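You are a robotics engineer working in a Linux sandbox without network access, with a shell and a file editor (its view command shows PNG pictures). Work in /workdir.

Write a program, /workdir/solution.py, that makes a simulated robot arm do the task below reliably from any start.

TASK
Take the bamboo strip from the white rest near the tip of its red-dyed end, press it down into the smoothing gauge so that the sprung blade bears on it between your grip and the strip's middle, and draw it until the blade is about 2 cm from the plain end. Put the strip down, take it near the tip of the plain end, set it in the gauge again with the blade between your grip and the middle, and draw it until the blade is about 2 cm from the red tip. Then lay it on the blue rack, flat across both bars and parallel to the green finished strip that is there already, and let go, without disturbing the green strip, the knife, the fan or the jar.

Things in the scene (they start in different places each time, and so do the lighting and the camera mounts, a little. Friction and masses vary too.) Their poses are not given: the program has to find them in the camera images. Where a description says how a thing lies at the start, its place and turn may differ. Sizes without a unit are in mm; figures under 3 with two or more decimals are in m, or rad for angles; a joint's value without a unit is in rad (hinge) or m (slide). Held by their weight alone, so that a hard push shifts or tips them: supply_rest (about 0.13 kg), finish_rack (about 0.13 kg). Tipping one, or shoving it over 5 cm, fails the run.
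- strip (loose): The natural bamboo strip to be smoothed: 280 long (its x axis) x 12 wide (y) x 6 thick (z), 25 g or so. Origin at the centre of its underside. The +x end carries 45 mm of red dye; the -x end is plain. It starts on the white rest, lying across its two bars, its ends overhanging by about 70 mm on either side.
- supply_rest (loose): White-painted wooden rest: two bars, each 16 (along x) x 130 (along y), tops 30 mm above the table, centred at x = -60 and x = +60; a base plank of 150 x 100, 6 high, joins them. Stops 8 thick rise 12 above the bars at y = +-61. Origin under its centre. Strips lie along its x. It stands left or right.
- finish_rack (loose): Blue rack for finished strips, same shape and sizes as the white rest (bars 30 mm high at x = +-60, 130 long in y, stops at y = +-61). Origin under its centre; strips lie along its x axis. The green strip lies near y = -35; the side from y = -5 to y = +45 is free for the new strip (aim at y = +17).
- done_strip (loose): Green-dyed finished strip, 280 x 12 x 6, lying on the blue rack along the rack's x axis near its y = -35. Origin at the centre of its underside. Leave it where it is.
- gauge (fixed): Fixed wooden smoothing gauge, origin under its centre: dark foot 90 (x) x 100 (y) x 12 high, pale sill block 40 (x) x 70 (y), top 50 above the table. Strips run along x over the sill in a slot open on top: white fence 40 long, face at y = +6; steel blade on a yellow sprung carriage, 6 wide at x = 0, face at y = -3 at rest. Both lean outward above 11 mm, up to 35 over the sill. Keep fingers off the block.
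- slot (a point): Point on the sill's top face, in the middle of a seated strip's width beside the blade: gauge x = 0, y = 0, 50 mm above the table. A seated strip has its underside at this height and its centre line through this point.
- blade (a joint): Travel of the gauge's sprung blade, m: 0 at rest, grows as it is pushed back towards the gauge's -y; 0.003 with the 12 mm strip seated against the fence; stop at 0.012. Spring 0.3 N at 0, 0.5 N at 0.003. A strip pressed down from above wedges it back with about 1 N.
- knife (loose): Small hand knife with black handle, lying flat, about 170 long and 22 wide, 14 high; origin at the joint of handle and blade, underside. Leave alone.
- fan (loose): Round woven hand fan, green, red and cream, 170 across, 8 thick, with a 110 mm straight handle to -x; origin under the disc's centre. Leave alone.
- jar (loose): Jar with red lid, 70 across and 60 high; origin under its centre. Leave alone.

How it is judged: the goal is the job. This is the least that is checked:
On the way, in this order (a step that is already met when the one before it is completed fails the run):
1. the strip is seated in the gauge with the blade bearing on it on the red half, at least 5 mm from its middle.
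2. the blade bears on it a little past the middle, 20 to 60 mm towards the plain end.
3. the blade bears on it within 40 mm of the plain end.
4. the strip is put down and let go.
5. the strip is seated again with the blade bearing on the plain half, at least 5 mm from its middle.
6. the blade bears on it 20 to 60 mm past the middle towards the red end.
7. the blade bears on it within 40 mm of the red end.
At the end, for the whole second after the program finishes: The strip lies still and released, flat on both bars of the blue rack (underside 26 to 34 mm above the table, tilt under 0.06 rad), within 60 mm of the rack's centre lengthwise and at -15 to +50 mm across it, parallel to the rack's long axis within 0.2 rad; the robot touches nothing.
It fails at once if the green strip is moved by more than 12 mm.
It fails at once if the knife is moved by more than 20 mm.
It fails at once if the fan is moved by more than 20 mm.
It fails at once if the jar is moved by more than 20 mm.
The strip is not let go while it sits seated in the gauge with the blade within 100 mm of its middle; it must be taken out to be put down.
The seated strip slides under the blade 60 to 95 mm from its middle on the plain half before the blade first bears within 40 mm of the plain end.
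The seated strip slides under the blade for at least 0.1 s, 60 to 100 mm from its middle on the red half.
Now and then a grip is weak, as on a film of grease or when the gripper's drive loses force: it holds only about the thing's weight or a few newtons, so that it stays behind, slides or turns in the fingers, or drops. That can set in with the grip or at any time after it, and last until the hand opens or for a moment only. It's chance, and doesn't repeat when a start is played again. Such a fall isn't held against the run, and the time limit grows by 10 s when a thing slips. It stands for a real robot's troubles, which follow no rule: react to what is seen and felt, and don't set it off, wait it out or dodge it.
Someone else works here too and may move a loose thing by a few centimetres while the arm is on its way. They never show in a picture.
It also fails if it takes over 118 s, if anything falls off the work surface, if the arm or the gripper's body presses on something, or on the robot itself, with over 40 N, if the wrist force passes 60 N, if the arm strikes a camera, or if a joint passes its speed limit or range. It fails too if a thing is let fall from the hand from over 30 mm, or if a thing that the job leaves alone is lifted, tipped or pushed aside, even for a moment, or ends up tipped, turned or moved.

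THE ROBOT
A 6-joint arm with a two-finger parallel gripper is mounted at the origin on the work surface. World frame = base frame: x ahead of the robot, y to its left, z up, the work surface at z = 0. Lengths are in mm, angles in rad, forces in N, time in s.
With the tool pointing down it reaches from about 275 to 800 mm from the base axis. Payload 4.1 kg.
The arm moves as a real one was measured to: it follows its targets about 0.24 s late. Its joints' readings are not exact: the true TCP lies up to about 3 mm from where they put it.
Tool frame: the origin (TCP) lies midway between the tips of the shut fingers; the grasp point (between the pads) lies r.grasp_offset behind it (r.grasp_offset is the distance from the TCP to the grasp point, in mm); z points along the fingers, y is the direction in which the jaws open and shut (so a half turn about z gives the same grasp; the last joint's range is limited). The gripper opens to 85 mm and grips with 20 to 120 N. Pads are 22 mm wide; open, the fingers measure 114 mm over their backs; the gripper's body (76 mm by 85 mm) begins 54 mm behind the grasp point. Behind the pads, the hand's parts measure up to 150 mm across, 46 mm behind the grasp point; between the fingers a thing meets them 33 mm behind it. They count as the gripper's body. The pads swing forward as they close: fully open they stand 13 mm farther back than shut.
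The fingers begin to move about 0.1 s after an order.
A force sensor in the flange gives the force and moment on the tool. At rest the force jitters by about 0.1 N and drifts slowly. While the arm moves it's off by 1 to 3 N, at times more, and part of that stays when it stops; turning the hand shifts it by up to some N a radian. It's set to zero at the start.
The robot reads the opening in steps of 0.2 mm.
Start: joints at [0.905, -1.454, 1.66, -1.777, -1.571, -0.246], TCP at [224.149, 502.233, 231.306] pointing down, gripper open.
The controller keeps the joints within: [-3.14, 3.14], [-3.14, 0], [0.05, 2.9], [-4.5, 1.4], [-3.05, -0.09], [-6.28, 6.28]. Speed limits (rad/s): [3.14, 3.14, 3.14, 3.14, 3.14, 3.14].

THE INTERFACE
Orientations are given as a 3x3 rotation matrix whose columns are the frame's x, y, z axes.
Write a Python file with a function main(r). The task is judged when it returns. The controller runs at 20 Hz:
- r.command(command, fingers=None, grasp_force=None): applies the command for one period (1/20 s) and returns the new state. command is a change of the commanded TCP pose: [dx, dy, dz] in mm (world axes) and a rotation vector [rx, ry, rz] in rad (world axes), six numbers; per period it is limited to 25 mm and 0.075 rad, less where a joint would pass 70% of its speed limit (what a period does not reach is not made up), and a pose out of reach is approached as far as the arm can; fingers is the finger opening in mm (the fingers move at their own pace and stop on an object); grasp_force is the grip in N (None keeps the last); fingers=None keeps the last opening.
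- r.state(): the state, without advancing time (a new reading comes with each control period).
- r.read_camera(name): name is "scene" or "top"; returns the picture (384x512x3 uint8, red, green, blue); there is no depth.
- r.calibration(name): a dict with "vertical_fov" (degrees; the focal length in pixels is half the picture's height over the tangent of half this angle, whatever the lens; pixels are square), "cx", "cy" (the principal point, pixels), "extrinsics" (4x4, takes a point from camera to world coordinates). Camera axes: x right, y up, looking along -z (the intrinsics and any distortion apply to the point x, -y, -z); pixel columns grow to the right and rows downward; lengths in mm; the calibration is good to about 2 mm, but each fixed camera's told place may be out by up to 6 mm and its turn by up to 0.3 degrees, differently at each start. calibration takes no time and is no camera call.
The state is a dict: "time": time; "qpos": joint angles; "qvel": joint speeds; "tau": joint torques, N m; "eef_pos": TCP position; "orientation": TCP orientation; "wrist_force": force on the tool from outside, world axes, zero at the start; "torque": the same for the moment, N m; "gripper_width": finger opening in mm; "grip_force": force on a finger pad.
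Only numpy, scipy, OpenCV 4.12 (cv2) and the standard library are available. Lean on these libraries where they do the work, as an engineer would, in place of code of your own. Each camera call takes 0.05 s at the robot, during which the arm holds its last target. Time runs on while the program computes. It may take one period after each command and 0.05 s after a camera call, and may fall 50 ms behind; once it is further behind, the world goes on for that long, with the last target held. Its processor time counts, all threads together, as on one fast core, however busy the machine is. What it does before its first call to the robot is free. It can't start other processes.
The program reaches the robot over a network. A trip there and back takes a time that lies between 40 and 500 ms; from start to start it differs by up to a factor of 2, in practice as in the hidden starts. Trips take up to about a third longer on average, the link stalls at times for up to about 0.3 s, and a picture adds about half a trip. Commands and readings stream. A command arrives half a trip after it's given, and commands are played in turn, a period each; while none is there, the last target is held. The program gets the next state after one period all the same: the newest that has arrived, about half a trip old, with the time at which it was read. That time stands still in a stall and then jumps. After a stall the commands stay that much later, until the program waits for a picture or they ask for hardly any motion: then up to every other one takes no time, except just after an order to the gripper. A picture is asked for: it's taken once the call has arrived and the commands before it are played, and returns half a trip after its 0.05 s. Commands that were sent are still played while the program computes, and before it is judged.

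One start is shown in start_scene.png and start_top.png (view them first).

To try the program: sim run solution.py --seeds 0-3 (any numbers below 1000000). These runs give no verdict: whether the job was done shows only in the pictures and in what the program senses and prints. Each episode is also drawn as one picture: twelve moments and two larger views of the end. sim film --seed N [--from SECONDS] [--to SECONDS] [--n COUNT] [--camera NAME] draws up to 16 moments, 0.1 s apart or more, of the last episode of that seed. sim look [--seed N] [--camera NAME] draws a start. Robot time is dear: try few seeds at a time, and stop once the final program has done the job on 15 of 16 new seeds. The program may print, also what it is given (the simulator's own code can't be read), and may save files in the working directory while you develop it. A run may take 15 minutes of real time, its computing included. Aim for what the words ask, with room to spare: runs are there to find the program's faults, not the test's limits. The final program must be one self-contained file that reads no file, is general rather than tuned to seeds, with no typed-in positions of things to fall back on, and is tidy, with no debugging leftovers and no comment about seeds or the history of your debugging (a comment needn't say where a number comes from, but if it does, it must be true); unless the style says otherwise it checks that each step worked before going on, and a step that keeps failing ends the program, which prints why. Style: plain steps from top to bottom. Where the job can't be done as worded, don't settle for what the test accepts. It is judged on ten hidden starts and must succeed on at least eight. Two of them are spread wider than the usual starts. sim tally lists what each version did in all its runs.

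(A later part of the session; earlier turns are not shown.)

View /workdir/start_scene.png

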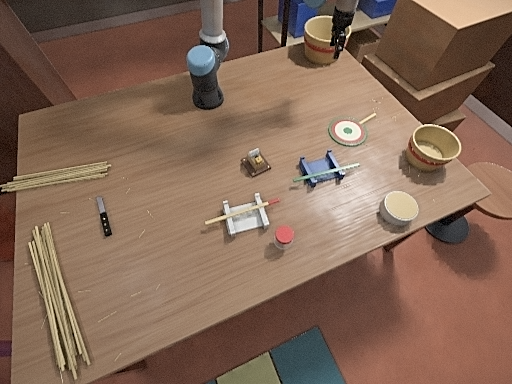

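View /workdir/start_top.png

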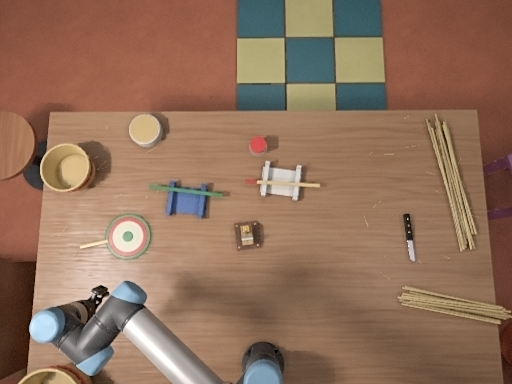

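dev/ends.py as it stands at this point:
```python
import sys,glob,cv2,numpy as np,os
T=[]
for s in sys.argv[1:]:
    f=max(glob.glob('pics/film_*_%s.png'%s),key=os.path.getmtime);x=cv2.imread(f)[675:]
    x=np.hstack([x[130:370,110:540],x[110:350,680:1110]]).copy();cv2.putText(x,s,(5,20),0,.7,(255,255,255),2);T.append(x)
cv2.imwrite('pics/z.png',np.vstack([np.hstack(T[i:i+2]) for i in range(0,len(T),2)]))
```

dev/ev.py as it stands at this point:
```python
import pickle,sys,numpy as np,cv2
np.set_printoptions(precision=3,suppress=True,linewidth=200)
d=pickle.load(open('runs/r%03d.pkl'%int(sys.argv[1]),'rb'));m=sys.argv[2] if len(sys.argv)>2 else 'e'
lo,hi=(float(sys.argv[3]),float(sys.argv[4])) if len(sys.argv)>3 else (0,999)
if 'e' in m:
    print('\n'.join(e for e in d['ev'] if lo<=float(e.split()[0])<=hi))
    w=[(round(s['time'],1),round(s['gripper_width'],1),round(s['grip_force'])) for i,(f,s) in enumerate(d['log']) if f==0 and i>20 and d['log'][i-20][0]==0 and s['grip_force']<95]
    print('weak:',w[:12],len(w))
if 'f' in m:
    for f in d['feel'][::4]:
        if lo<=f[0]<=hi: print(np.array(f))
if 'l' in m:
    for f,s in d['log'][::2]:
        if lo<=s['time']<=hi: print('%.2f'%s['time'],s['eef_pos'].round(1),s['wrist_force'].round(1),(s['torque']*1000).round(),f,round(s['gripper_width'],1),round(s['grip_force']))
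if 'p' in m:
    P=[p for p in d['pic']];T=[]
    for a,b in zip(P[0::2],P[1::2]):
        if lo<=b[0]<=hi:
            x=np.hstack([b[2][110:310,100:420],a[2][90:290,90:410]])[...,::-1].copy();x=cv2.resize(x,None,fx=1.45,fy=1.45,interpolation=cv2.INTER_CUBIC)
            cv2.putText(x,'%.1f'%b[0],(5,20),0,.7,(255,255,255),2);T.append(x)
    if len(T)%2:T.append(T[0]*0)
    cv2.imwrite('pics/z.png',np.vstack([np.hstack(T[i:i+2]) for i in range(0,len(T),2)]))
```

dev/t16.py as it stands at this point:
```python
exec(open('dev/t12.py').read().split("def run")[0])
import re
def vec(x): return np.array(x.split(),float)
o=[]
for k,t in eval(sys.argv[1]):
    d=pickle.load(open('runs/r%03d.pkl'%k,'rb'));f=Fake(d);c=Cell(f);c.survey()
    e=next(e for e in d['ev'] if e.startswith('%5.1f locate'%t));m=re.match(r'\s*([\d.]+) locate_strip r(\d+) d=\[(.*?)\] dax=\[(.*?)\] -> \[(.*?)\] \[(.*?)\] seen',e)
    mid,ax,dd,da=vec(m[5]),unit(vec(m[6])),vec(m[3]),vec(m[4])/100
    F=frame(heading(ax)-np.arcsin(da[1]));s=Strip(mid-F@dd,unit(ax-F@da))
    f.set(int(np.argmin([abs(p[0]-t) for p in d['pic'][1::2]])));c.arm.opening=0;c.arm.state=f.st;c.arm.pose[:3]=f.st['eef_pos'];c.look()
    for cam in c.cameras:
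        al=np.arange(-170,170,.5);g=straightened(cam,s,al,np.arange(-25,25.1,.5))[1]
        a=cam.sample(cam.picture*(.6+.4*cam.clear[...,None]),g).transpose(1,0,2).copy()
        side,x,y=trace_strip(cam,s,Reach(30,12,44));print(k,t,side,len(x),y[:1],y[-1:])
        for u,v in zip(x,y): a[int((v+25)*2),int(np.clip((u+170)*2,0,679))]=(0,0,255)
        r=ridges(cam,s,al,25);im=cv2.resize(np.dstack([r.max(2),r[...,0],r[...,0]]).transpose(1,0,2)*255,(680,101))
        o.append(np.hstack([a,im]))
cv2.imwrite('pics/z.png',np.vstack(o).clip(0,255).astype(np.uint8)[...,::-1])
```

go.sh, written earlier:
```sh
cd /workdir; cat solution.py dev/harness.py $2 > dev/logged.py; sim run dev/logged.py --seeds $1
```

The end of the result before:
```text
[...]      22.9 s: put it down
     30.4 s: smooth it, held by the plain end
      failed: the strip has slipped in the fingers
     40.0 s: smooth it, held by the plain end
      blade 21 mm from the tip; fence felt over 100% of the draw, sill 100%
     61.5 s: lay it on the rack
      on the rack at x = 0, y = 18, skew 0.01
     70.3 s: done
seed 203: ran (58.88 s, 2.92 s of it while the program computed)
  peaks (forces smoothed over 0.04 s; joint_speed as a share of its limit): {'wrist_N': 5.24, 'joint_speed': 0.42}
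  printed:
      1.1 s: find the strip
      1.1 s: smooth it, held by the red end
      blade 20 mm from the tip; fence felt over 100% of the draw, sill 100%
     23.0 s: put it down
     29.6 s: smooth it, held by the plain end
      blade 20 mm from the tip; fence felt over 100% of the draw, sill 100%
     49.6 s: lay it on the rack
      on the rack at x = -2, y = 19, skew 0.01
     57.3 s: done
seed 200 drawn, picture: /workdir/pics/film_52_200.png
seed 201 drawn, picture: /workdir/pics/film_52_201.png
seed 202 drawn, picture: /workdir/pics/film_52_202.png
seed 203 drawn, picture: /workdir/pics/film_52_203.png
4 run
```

```bash
cd /workdir && sim run solution.py --seeds 204-207 | grep -v drawn; python3 dev/ends.py 200 201 202 203 204 205 206 207; sim tally | tail -1
```

View /workdir/pics/z.png

```text
seed 204: ran (55.67 s, 2.83 s of it while the program computed)
  peaks (forces smoothed over 0.04 s; joint_speed as a share of its limit): {'wrist_N': 5.39, 'joint_speed': 0.27}
  printed:
      0.7 s: find the strip
      0.7 s: smooth it, held by the red end
      blade 20 mm from the tip; fence felt over 100% of the draw, sill 100%
     21.8 s: put it down
     28.0 s: smooth it, held by the plain end
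      blade 22 mm from the tip; fence felt over 100% of the draw, sill 100%
     47.2 s: lay it on the rack
      on the rack at x = 0, y = 18, skew 0.01
     54.1 s: done
seed 205: ran (55.83 s, 2.83 s of it while the program computed)
  peaks (forces smoothed over 0.04 s; joint_speed as a share of its limit): {'wrist_N': 5.14, 'joint_speed': 0.27}
  printed:
      0.8 s: find the strip
      0.8 s: smooth it, held by the red end
      blade 22 mm from the tip; fence felt over 100% of the draw, sill 100%
     21.9 s: put it down
     28.0 s: smooth it, held by the plain end
      blade 21 mm from the tip; fence felt over 100% of the draw, sill 100%
     47.0 s: lay it on the rack
      on the rack at x = -2, y = 18, skew 0.01
     54.2 s: done
seed 206: ran (91.42 s, 3.49 s of it while the program computed)
  peaks (forces smoothed over 0.04 s; joint_speed as a share of its limit): {'wrist_N': 4.54, 'joint_speed': 0.44}
  printed:
      1.1 s: find the strip
      1.1 s: smooth it, held by the red end
      failed: the grip gave way
     10.3 s: smooth it, held by the red end
      blade 21 mm from the tip; fence felt over 100% of the draw, sill 100%
     31.7 s: put it down
     38.7 s: smooth it, held by the plain end
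      failed: the strip has slipped in the fingers
     49.6 s: smooth it, held by the plain end
      blade 22 mm from the tip; fence felt over 100% of the draw, sill 100%
     80.9 s: lay it on the rack
      on the rack at x = 0, y = 18, skew 0.01
     89.8 s: done
seed 207: ran (81.52 s, 3.57 s of it while the program computed)
  peaks (forces smoothed over 0.04 s; joint_speed as a share of its limit): {'wrist_N': 4.85, 'joint_speed': 0.41}
  printed:
      0.8 s: find the strip
      0.8 s: smooth it, held by the red end
      blade 20 mm from the tip; fence felt over 100% of the draw, sill 100%
     20.5 s: put it down
     26.9 s: smooth it, held by the plain end
      failed: the strip has slipped in the fingers
     36.9 s: smooth it, held by the plain end
      failed: the grip gave way
     52.9 s: smooth it, held by the plain end
      blade 21 mm from the tip; fence felt over 100% of the draw, sill 100%
     72.2 s: lay it on the rack
      on the rack at x = -0, y = 16, skew 0.03
     80.0 s: done
4 run
version 14, solution.py as it stands: 8 runs, on seeds 200-207; peak wrist force 5 N, highest fall 2 mm, largest shift of a thing to be left alone 0 mm
```

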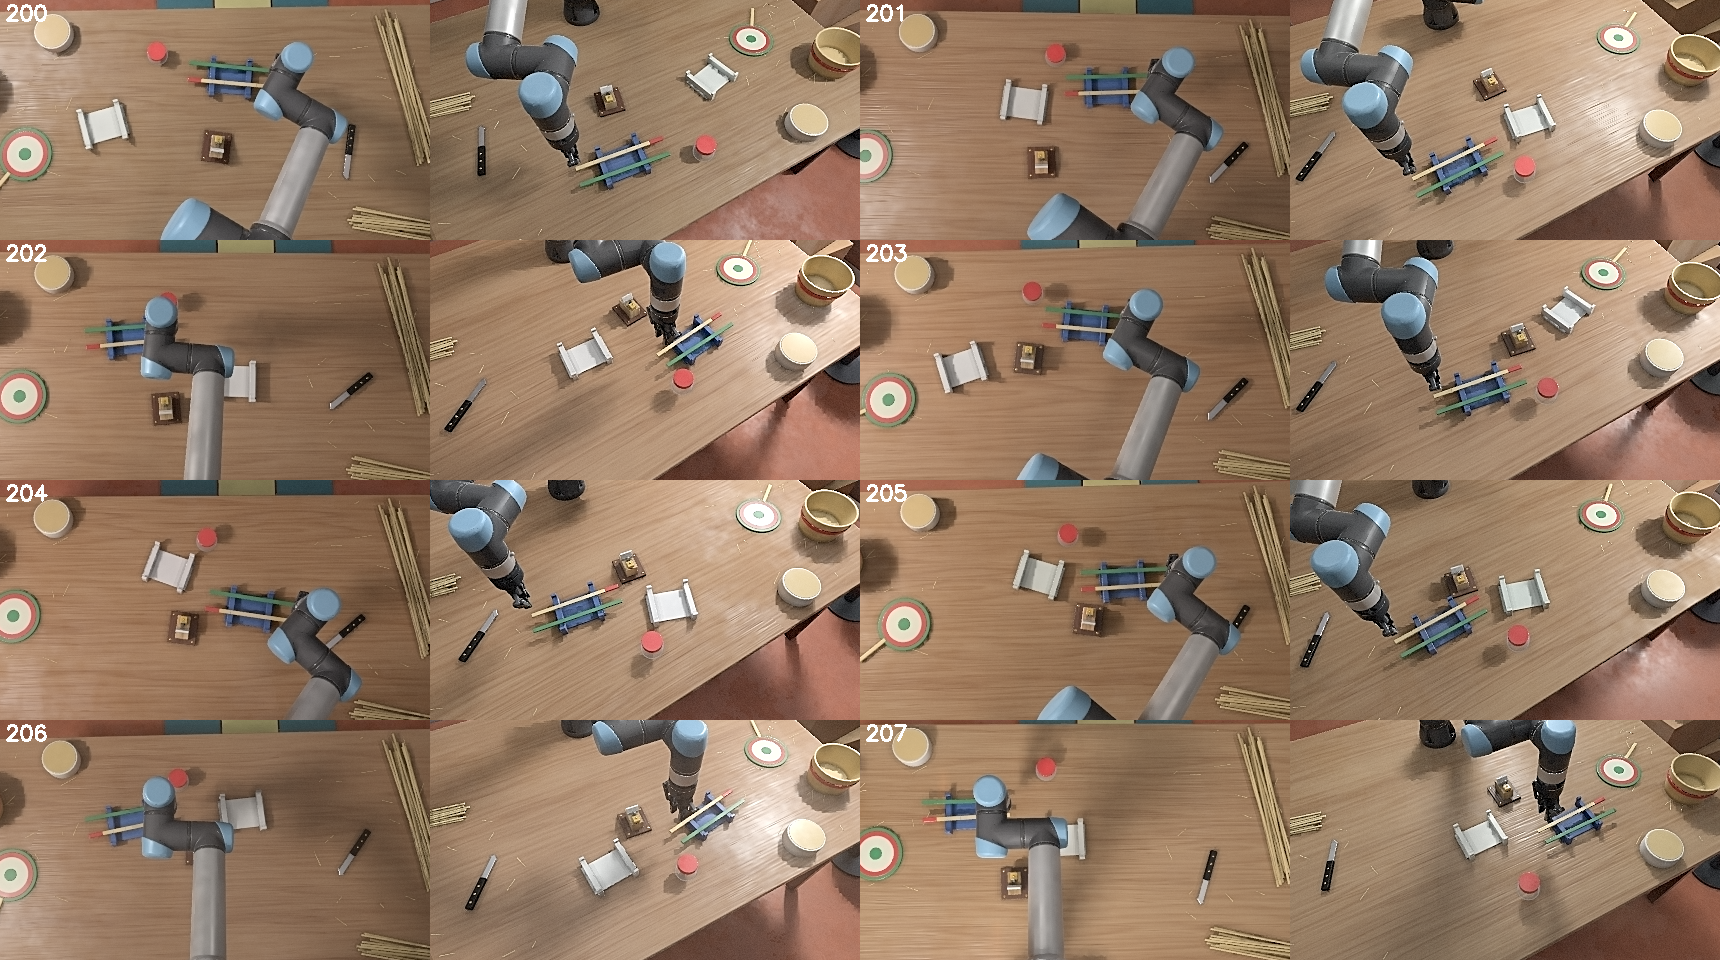

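```bash
cd /workdir && a=$(sim film --seed 202 --from 35.5 --to 38.2 --n 4 --camera scene | awk '{print $2}'); b=$(sim film --seed 207 --from 32.4 --to 35.1 --n 4 --camera scene| awk '{print $2}'); c=$(sim film --seed 206 --from 44 --to 50 --n 4 --camera scene| awk '{print $2}'); python3 - $a $b $c <<'E'
import sys,cv2,numpy as np
R=[]
for f in sys.argv[1:]:
    x=cv2.imread(f);R.append(np.hstack([cv2.resize(x[r*450+150:r*450+300,c*600+160:c*600+360],None,fx=2.2,fy=2.2,interpolation=cv2.INTER_CUBIC) for r in(0,1) for c in(0,1)]))
cv2.imwrite('pics/y.png',np.vstack(R))
E
sim run solution.py --seeds 208-211 | grep -v drawn
```

View /workdir/pics/y.png

```text
seed 208: ran (70.02 s, 3.43 s of it while the program computed)
  peaks (forces smoothed over 0.04 s; joint_speed as a share of its limit): {'wrist_N': 4.72, 'joint_speed': 0.44}
  printed:
      1.0 s: find the strip
      1.0 s: smooth it, held by the red end
      failed: the grip gave way
     10.9 s: smooth it, held by the red end
      blade 22 mm from the tip; fence felt over 100% of the draw, sill 100%
     31.9 s: put it down
     39.3 s: smooth it, held by the plain end
      blade 22 mm from the tip; fence felt over 100% of the draw, sill 100%
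     59.8 s: lay it on the rack
      on the rack at x = -2, y = 18, skew 0.00
     68.4 s: done
seed 209: ran (121.9 s, 7.59 s of it while the program computed)
  peaks (forces smoothed over 0.04 s; joint_speed as a share of its limit): {'wrist_N': 19.92, 'joint_speed': 0.54}
  printed:
      0.8 s: find the strip
      0.8 s: smooth it, held by the red end
      failed: the strip does not seat against fence and sill
     19.7 s: smooth it, held by the red end
      the strip is not to be seen in the hand
      failed: the grip gave way
     49.9 s: smooth it, held by the red end
      failed: the strip is not to be seen in the hand
     59.8 s: smooth it, held by the red end
      the strip is not to be seen in the hand
      failed: the strip is not to be seen in the hand
     90.0 s: smooth it, held by the red end
      the strip is not to be seen in the hand
      failed: the strip is not to be seen in the hand
    Stopped: could not smooth it, held by the red end: the strip is not to be seen in the hand
seed 210: ran (59.04 s, 2.87 s of it while the program computed)
  peaks (forces smoothed over 0.04 s; joint_speed as a share of its limit): {'wrist_N': 4.16, 'joint_speed': 0.45}
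  printed:
      1.1 s: find the strip
      1.1 s: smooth it, held by the red end
      blade 22 mm from the tip; fence felt over 94% of the draw, sill 100%
     22.5 s: put it down
     29.4 s: smooth it, held by the plain end
      blade 21 mm from the tip; fence felt over 100% of the draw, sill 100%
     49.1 s: lay it on the rack
      on the rack at x = -2, y = 18, skew 0.01
     57.4 s: done
seed 211: ran (55.88 s, 3.02 s of it while the program computed)
  peaks (forces smoothed over 0.04 s; joint_speed as a share of its limit): {'wrist_N': 5.05, 'joint_speed': 0.38}
  printed:
      0.8 s: find the strip
      0.8 s: smooth it, held by the red end
      blade 21 mm from the tip; fence felt over 100% of the draw, sill 100%
     21.6 s: put it down
     27.6 s: smooth it, held by the plain end
      blade 22 mm from the tip; fence felt over 100% of the draw, sill 100%
     46.8 s: lay it on the rack
      on the rack at x = 0, y = 19, skew 0.00
     54.3 s: done
4 run
```

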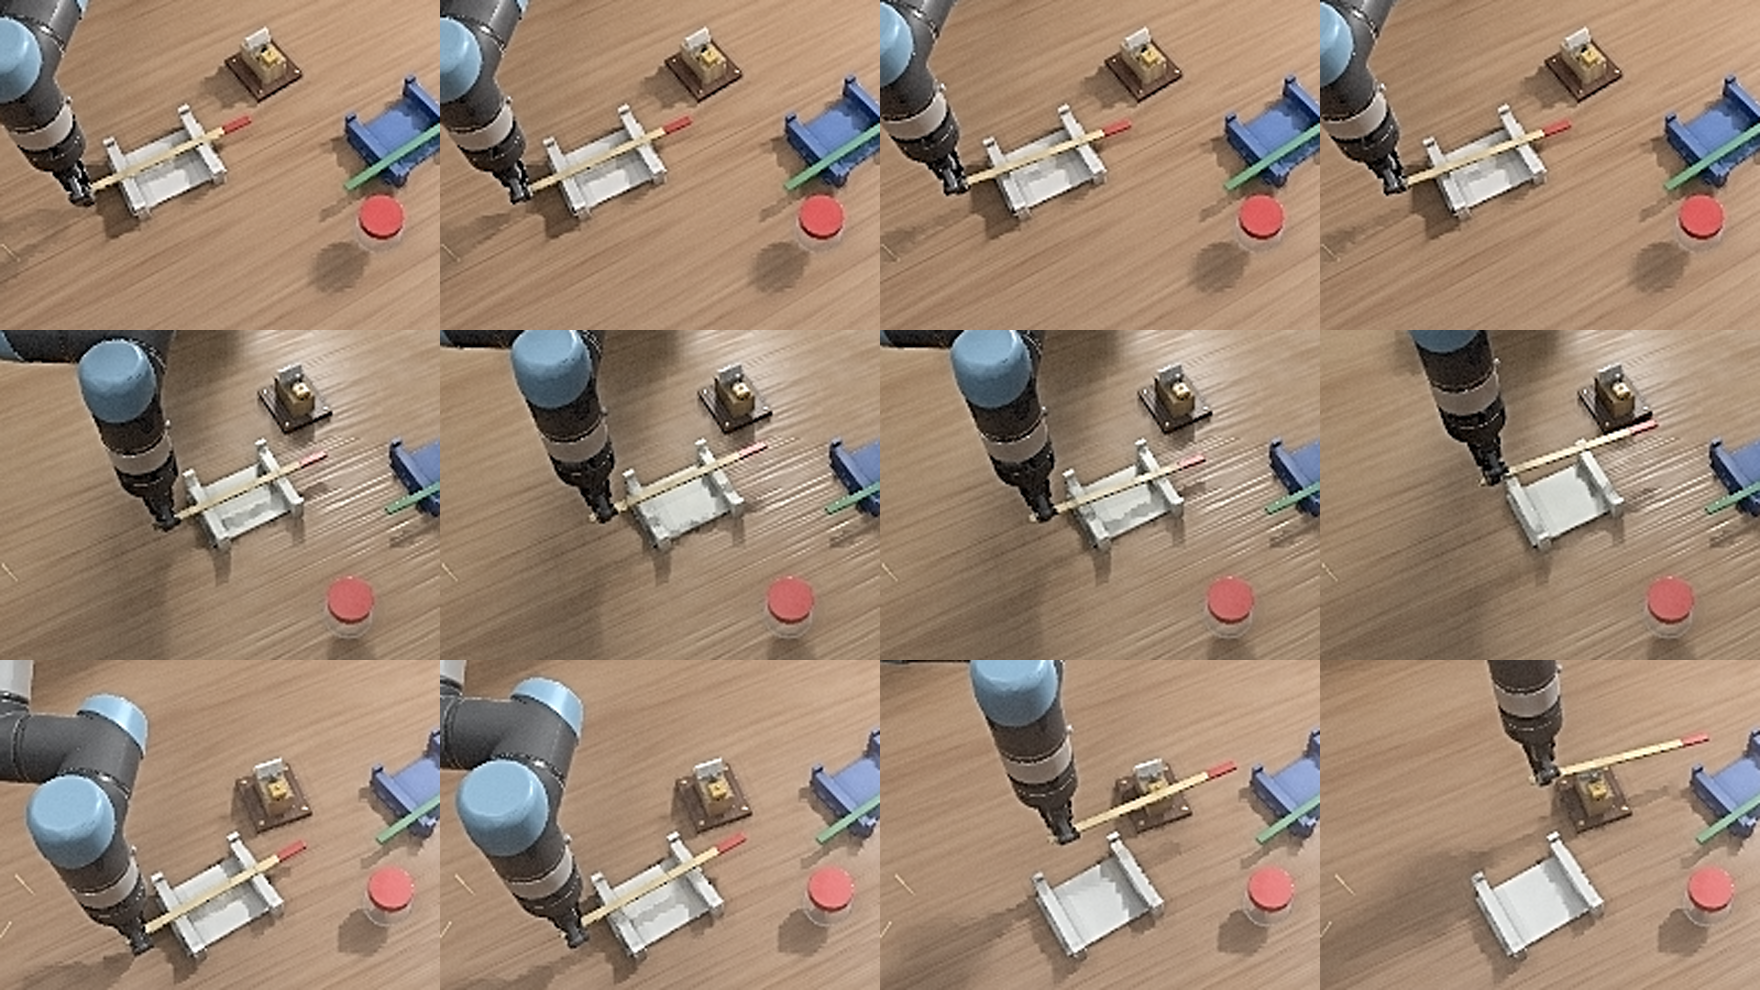

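View /workdir/pics/film_60_209.png

```bash
cd /workdir && ls pics/*209*; sim tally | tail -1;  sim film --seed 209 --from 12 --to 60 --n 16 --camera scene
```

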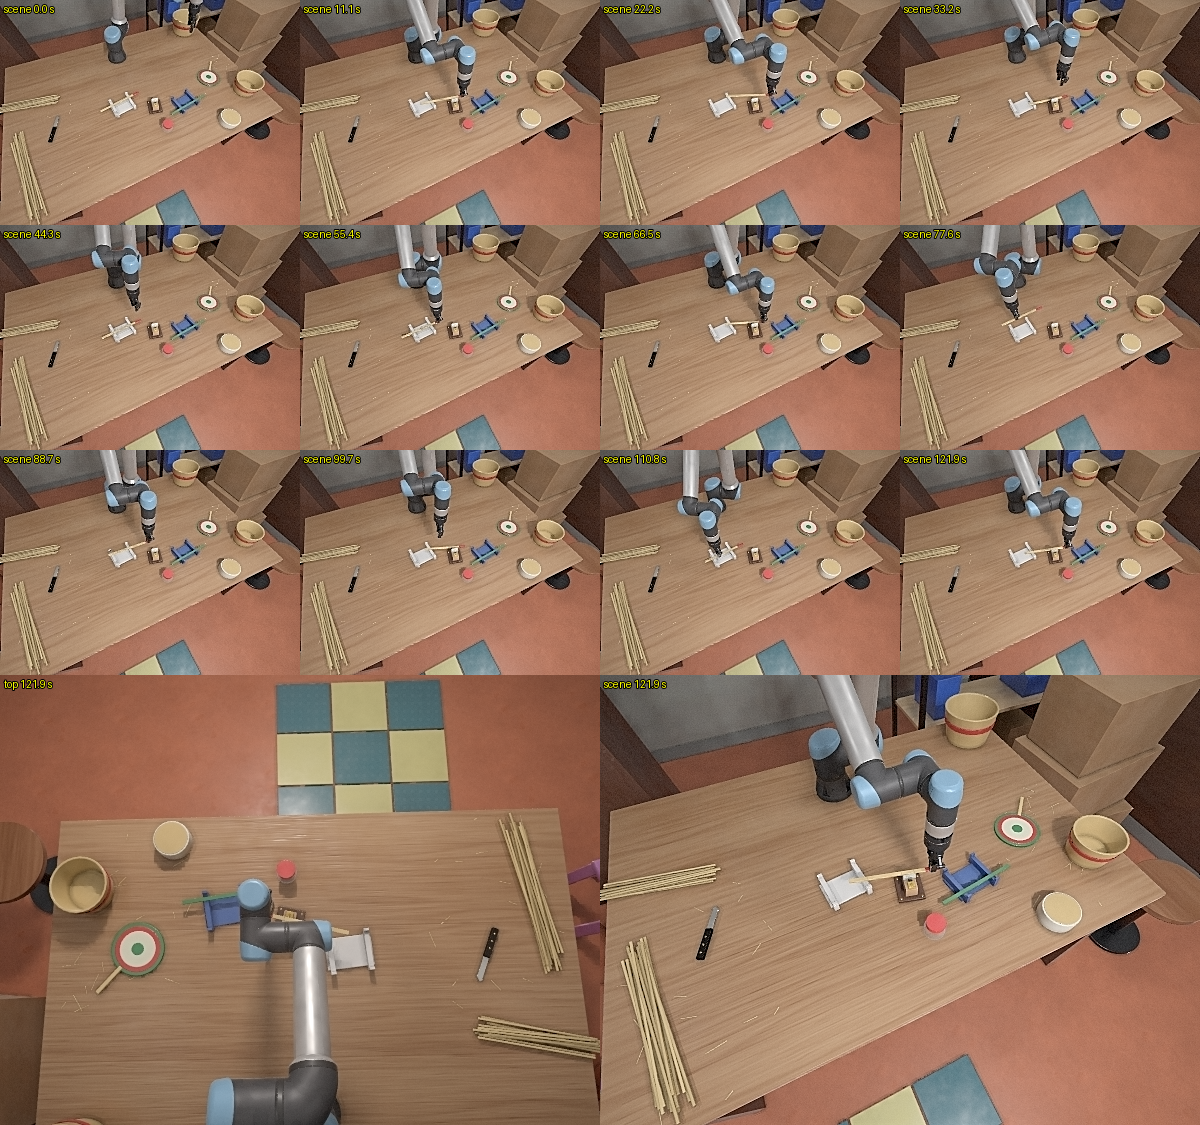

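```text
pics/film_60_209.png
version 14, solution.py as it stands: 12 runs, on seeds 200-211; peak wrist force 20 N, highest fall 6 mm, largest shift of a thing to be left alone 0 mm
picture: /workdir/pics/part_6_209.png
```

```bash
cd /workdir && sh dev/go.sh 209 dev/short.py | tail -14; python3 dev/ev.py 24 e | cut -c1-200; python3 dev/ev.py 24 f 0 25
```

```text
seed 209: ran (59.95 s, 3.98 s of it while the program computed)
  peaks (forces smoothed over 0.04 s; joint_speed as a share of its limit): {'wrist_N': 18.7, 'joint_speed': 0.53}
  printed:
      0.8 s: find the strip
      0.8 s: smooth it, held by the red end
      failed: the strip does not seat against fence and sill
     20.0 s: smooth it, held by the red end
      the strip is not to be seen in the hand
      blade 20 mm from the tip; fence felt over 38% of the draw, sill 100%
      failed: the draw was not clean
    Stopped: could not smooth it, held by the red end: the draw was not clean
    log 24
seed 209 drawn, picture: /workdir/pics/film_61_209.png
1 run
  0.8 survey {'jar': array([744.,  68.,   0.]), 'gauge': array([574.53,  62.28,   1.33]), 'rack': array([629.82, 260.67,   1.71]), 'rest': array([ 480.02, -127.42,    1.68])}
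  0.8 >>   0.8 s: find the strip
  0.8 locate_strip r20 d=[-6.   -1.23 12.21] dax=[-0.01  1.12 -0.36] -> [ 458.28 -133.64   37.21] [-0.15  0.99 -0.  ] seen 0.97 0.99 True
  0.8 >>   0.8 s: smooth it, held by the red end
  0.8 plan_grasp (np.float64(15.0), array([440.3 , -15.  ,  29.  ,   1.72,   0.  ,   0.  ]), 44)
  0.8 plan_grasp (np.float64(15.0), array([440.3 , -15.  ,  29.  ,   1.72,   0.  ,   0.  ]), 44)
  4.8 locate_strip r56 d=[0.   0.16 3.67] dax=[-0.   -0.02 -0.47] -> [ 458.12 -133.66   36.67] [-0.15  0.99 -0.  ] seen 0.97 0.98 True
  4.8 plan_grasp (np.float64(15.0), array([440.16, -15.02,  29.  ,   1.72,   0.  ,   0.  ]), 44)
  9.2 locate_strip r12 d=[-2.    3.01  0.9 ] dax=[-0.01 -0.08 -1.34] -> [ 455.45 -136.09   58.9 ] [-0.15  0.99 -0.01] seen 0.98 0.43 True
  9.2 measure_held True grip 120.8 held [-120.8    0.1    4. ] [100.    -0.08   0.  ] shift [0.14 6.09 0.  ]
  9.9 pick_up done [437.28 -15.45 102.     1.72   0.     0.  ]
 12.2 locate_strip r12 d=[-3.99 -7.2   8.62] dax=[-0.33 -5.2   6.26] -> [568.69   9.33 109.62] [0.29 0.95 0.06] seen 0.98 0.37 False
 12.2 locate_strip r12 d=[-10.24  -7.95  40.09] dax=[  2.62  -6.01 -16.95] -> [568.81   6.72 111.2 ] [0.3  0.95 0.08] seen 0.98 0.37 False
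 12.2 locate_strip r12 d=[-15.63   5.41  48.53] dax=[ 11.95  -4.65 -41.84] -> [557.22  15.45  91.61] [0.29 0.96 0.06] seen 0.99 0.37 False
 12.2 measure_held True grip 121.0 held [-120.85    5.74    4.  ] [99.89 -4.74  0.  ] shift [-0.12  6.15  0.  ]
 20.0 seat RAISED the strip does not seat against fence and sill
 20.0 >>   failed: the strip does not seat against fence and sill
 20.0 >>  20.0 s: smooth it, held by the red end
 20.9 locate_strip r12 d=[-3.94  2.26 19.81] dax=[ -1.38  -1.88 -16.44] -> [563.54  31.09  69.31] [ 0.26  0.95 -0.16] seen 0.98 0.46 False
 20.9 locate_strip r12 d=[-11.44   1.12  52.23] dax=[  1.69  -1.84 -41.45] -> [563.75  27.19  71.79] [ 0.26  0.95 -0.17] seen 0.98 0.46 False
 20.9 locate_strip r12 d=[40.37  0.   22.05] dax=[0. 0. 0.] -> [580.1   87.89  13.55] [0.21 0.85 0.48] seen 0.16 0.00 False
 20.9 locate_strip r12 d=[-8.2   1.06 -7.95] dax=[ 1.58 -1.43  7.36] -> [564.59  30.31  71.48] [ 0.25  0.95 -0.17] seen 0.98 0.46 False
 20.9 locate_strip r12 d=[32.05 -0.   33.  ] dax=[0. 0. 0.] -> [583.4  101.04  -4.29] [0.17 0.68 0.72] seen 0.04 0.00 False
 20.9 measure_held RAISED the strip is not to be seen in the hand
 20.9 >>   the strip is not to be seen in the hand
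 27.0 let_go done [523.34 169.94 112.     1.37   0.     0.  ]
 27.0 set_down_nearby done [523.34 169.94 112.     1.37   0.     0.  ]
 28.2 locate_strip r56 d=[  0.27 -16.31   2.34] dax=[-0.54  9.49 -0.73] -> [509.82  48.88  21.49] [ 0.15  0.98 -0.12] seen 0.96 0.98 True
 28.2 recover done [523.34 169.94 112.     1.37   0.     0.  ]
 28.2 plan_grasp (np.float64(15.0), array([500.88, -10.49,  24.83,   1.42,   0.12,   0.  ]), 44)
 30.6 locate_strip r56 d=[-0.08  0.44 -0.62] dax=[-0.04  0.25 -0.35] -> [509.37  48.87  20.87] [ 0.15  0.98 -0.13] seen 0.96 0.98 True
 30.6 plan_grasp (np.float64(15.0), array([500.58, -10.51,  24.42,   1.42,   0.13,   0.  ]), 44)
 34.7 locate_strip r12 d=[-0.14 -1.35 -1.11] dax=[ 0.02 -0.83  0.17] -> [510.69  48.53  44.76] [ 0.15  0.98 -0.12] seen 0.95 0.97 True
 34.7 measure_held True grip -60.0 held [60.  -0.5  4. ] [100.    -0.83   0.  ] shift [-0.96  6.27  0.  ]
 35.3 pick_up done [501.42 -10.63 102.     1.42   0.13   0.  ]
 35.3 plan_laying rest [-30.  -0.  33.] hand [ 490.05 -216.86   30.      1.69    0.      0.  ]
 37.6 locate_strip r12 d=[0.   1.95 0.35] dax=[-0.    0.08  0.36] -> [ 444.84 -141.27  106.35] [-0.11  0.99  0.  ] seen 0.97 0.99 True
 37.6 measure_held True grip -60.0 held [60.01 -0.45  4.  ] [100.    -0.75   0.  ] shift [0.93 6.5  0.  ]
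 37.6 refind rest [ 480.02 -127.42    1.68]
 37.6 plan_laying rest [-30.  -0.  33.] hand [ 490.05 -216.88   30.      1.69    0.      0.  ]
 40.8 let_go done [ 490.05 -216.88  112.      1.69    0.      0.  ]
 40.8 plan_grasp (np.float64(15.0), array([469.44, -33.01,  29.  ,   1.68,  -0.  ,   0.  ]), 44)
 43.1 locate_strip r56 d=[-0.   -0.08  3.21] dax=[-0.    0.7  -0.27] -> [ 483.44 -157.23   36.21] [-0.12  0.99 -0.  ] seen 0.97 0.99 True
 43.1 plan_grasp (np.float64(15.0), array([468.64, -33.11,  29.  ,   1.69,   0.  ,   0.  ]), 44)
 47.5 locate_strip r12 d=[-2.    0.13  1.55] dax=[-0.01 -0.76  1.08] -> [ 483.55 -159.23   59.55] [-0.11  0.99  0.01] seen 0.98 0.51 True
 47.5 measure_held True grip 125.8 held [-125.82    0.96    4.  ] [100.    -0.76   0.  ] shift [0.11 6.4  0.  ]
 48.1 pick_up done [469.47 -33.01 102.     1.69   0.     0.  ]
 50.3 locate_strip r12 d=[-1.99 -7.11  8.48] dax=[-0.44 -5.35  7.72] -> [567.86   6.41 109.48] [0.29 0.95 0.08] seen 0.98 0.48 False
 50.3 locate_strip r12 d=[-10.53  -7.86  41.25] dax=[  2.57  -6.22 -16.41] -> [567.46   1.74 111.12] [0.3  0.95 0.08] seen 0.98 0.48 False
 50.3 locate_strip r12 d=[-20.58  -3.87  64.75] dax=[ 12.12  -2.6  -43.78] -> [563.95   4.11 105.43] [0.27 0.96 0.04] seen 0.99 0.48 False
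 50.3 measure_held True grip 128.3 held [-128.19    4.29    4.  ] [99.94 -3.36  0.  ] shift [-6.94  8.11  0.  ]
 53.6 seat [593.94 133.29  49.64   1.36   0.     0.  ] lever 73.6 off [-54.66  -1.6    0.64]
 58.5 locate_strip r12 d=[25.87  0.77  7.24] dax=[-0.05  0.21  1.87] -> [609.68 203.81  58.51] [0.25 0.97 0.04] seen 1.00 0.00 False
 58.5 measure_held True grip 128.4 held [-128.3     4.01    4.  ] [99.95 -3.15  0.  ] shift [-5.97  7.89  0.  ]
 58.5 >>   blade 20 mm from the tip; fence felt over 38% of the draw, sill 100%
 58.5 draw RAISED the draw was not clean
 58.5 >>   failed: the draw was not clean
 58.5 >> Stopped: could not smooth it, held by the red end: the draw was not clean
weak: [] 0
[15.017 72.     0.693  5.37  50.     1.373  0.     0.     0.311]
[15.2   72.8    0.661  7.482 49.82   1.373  0.     0.    -0.348]
[15.4   73.6    0.559 28.05  49.64   1.373  0.     0.    -0.75 ]
[15.6   74.4    0.579 25.68  49.46   1.373  0.     0.    -0.767]
[15.725 75.2    0.542 32.699 49.28   1.373  0.     0.    -0.852]
[16.    76.     0.539 17.733 49.1    1.373  0.     0.    -0.394]
[16.208 76.8    0.466 39.141 48.92   1.373  0.     0.    -1.153]
[16.417 77.6    0.463 34.01  48.74   1.373  0.     0.    -0.65 ]
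[16.617 78.4    0.422 35.814 48.56   1.373  0.     0.    -0.79 ]
[16.808 79.2    0.473 24.742 48.38   1.373  0.     0.    -0.9  ]
[17.008 80.     0.515 31.435 48.2    1.373  0.     0.    -0.358]
[17.183 80.8    0.279 27.348 48.02   1.373  0.     0.    -0.686]
[17.408 81.6   -0.386 88.636 47.84   1.373  0.     0.    -0.205]
[ 17.6    82.4    -0.771 113.008  47.66    1.373   0.      0.     -0.227]
[ 17.817  83.2    -1.157 134.731  47.48    1.373   0.      0.     -0.609]
[ 17.992  84.     -1.276 135.508  47.3     1.373   0.      0.     -0.377]
[ 18.217  84.8    -1.31  134.542  47.12    1.373   0.      0.     -0.126]
[ 18.408  85.6    -1.317 141.148  46.94    1.373   0.      0.      0.063]
[ 18.6    86.4    -1.211 143.041  46.76    1.373   0.      0.     -0.253]
[ 18.817  87.2    -1.11  138.455  46.58    1.373   0.      0.      0.385]
[ 19.017  88.     -1.073 133.916  46.4     1.373   0.      0.      0.004]
[ 19.2    88.8    -0.974 135.497  46.22    1.373   0.      0.     -0.043]
[ 19.417  89.6    -0.946 133.476  46.04    1.373   0.      0.      0.023]
[ 19.617  90.4    -0.937 131.759  45.86    1.373   0.      0.     -0.048]
[ 19.817  91.2    -0.872 131.105  45.68    1.373   0.      0.      0.02 ]
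```

```bash
cd /workdir && OMP_NUM_THREADS=1 python3 dev/t16.py '((24,12.2),(24,50.3),(24,20.9),(24,58.5))'; cp pics/z.png pics/y.png; python3 dev/ev.py 24 p 12 13
```

View /workdir/pics/y.png

View /workdir/pics/z.png

```text
24 12.2 [ 0.96 -0.24  0.13] 30 [-0.38] [13.9]
24 12.2 [ 0.8  -0.2  -0.57] 116 [0.03] [1.67]
24 50.3 [ 0.96 -0.24  0.13] 30 [-1.] [12.37]
24 50.3 [ 0.8  -0.2  -0.57] 119 [-0.03] [1.36]
24 20.9 [ 0.96 -0.24  0.13] 0 [] []
24 20.9 [ 0.81 -0.2  -0.55] 89 [-28.84] [-2.]
24 58.5 [ 0.96 -0.25  0.13] 0 [] []
24 58.5 [ 0.81 -0.2  -0.55] 99 [-3.24] [-4.92]
```

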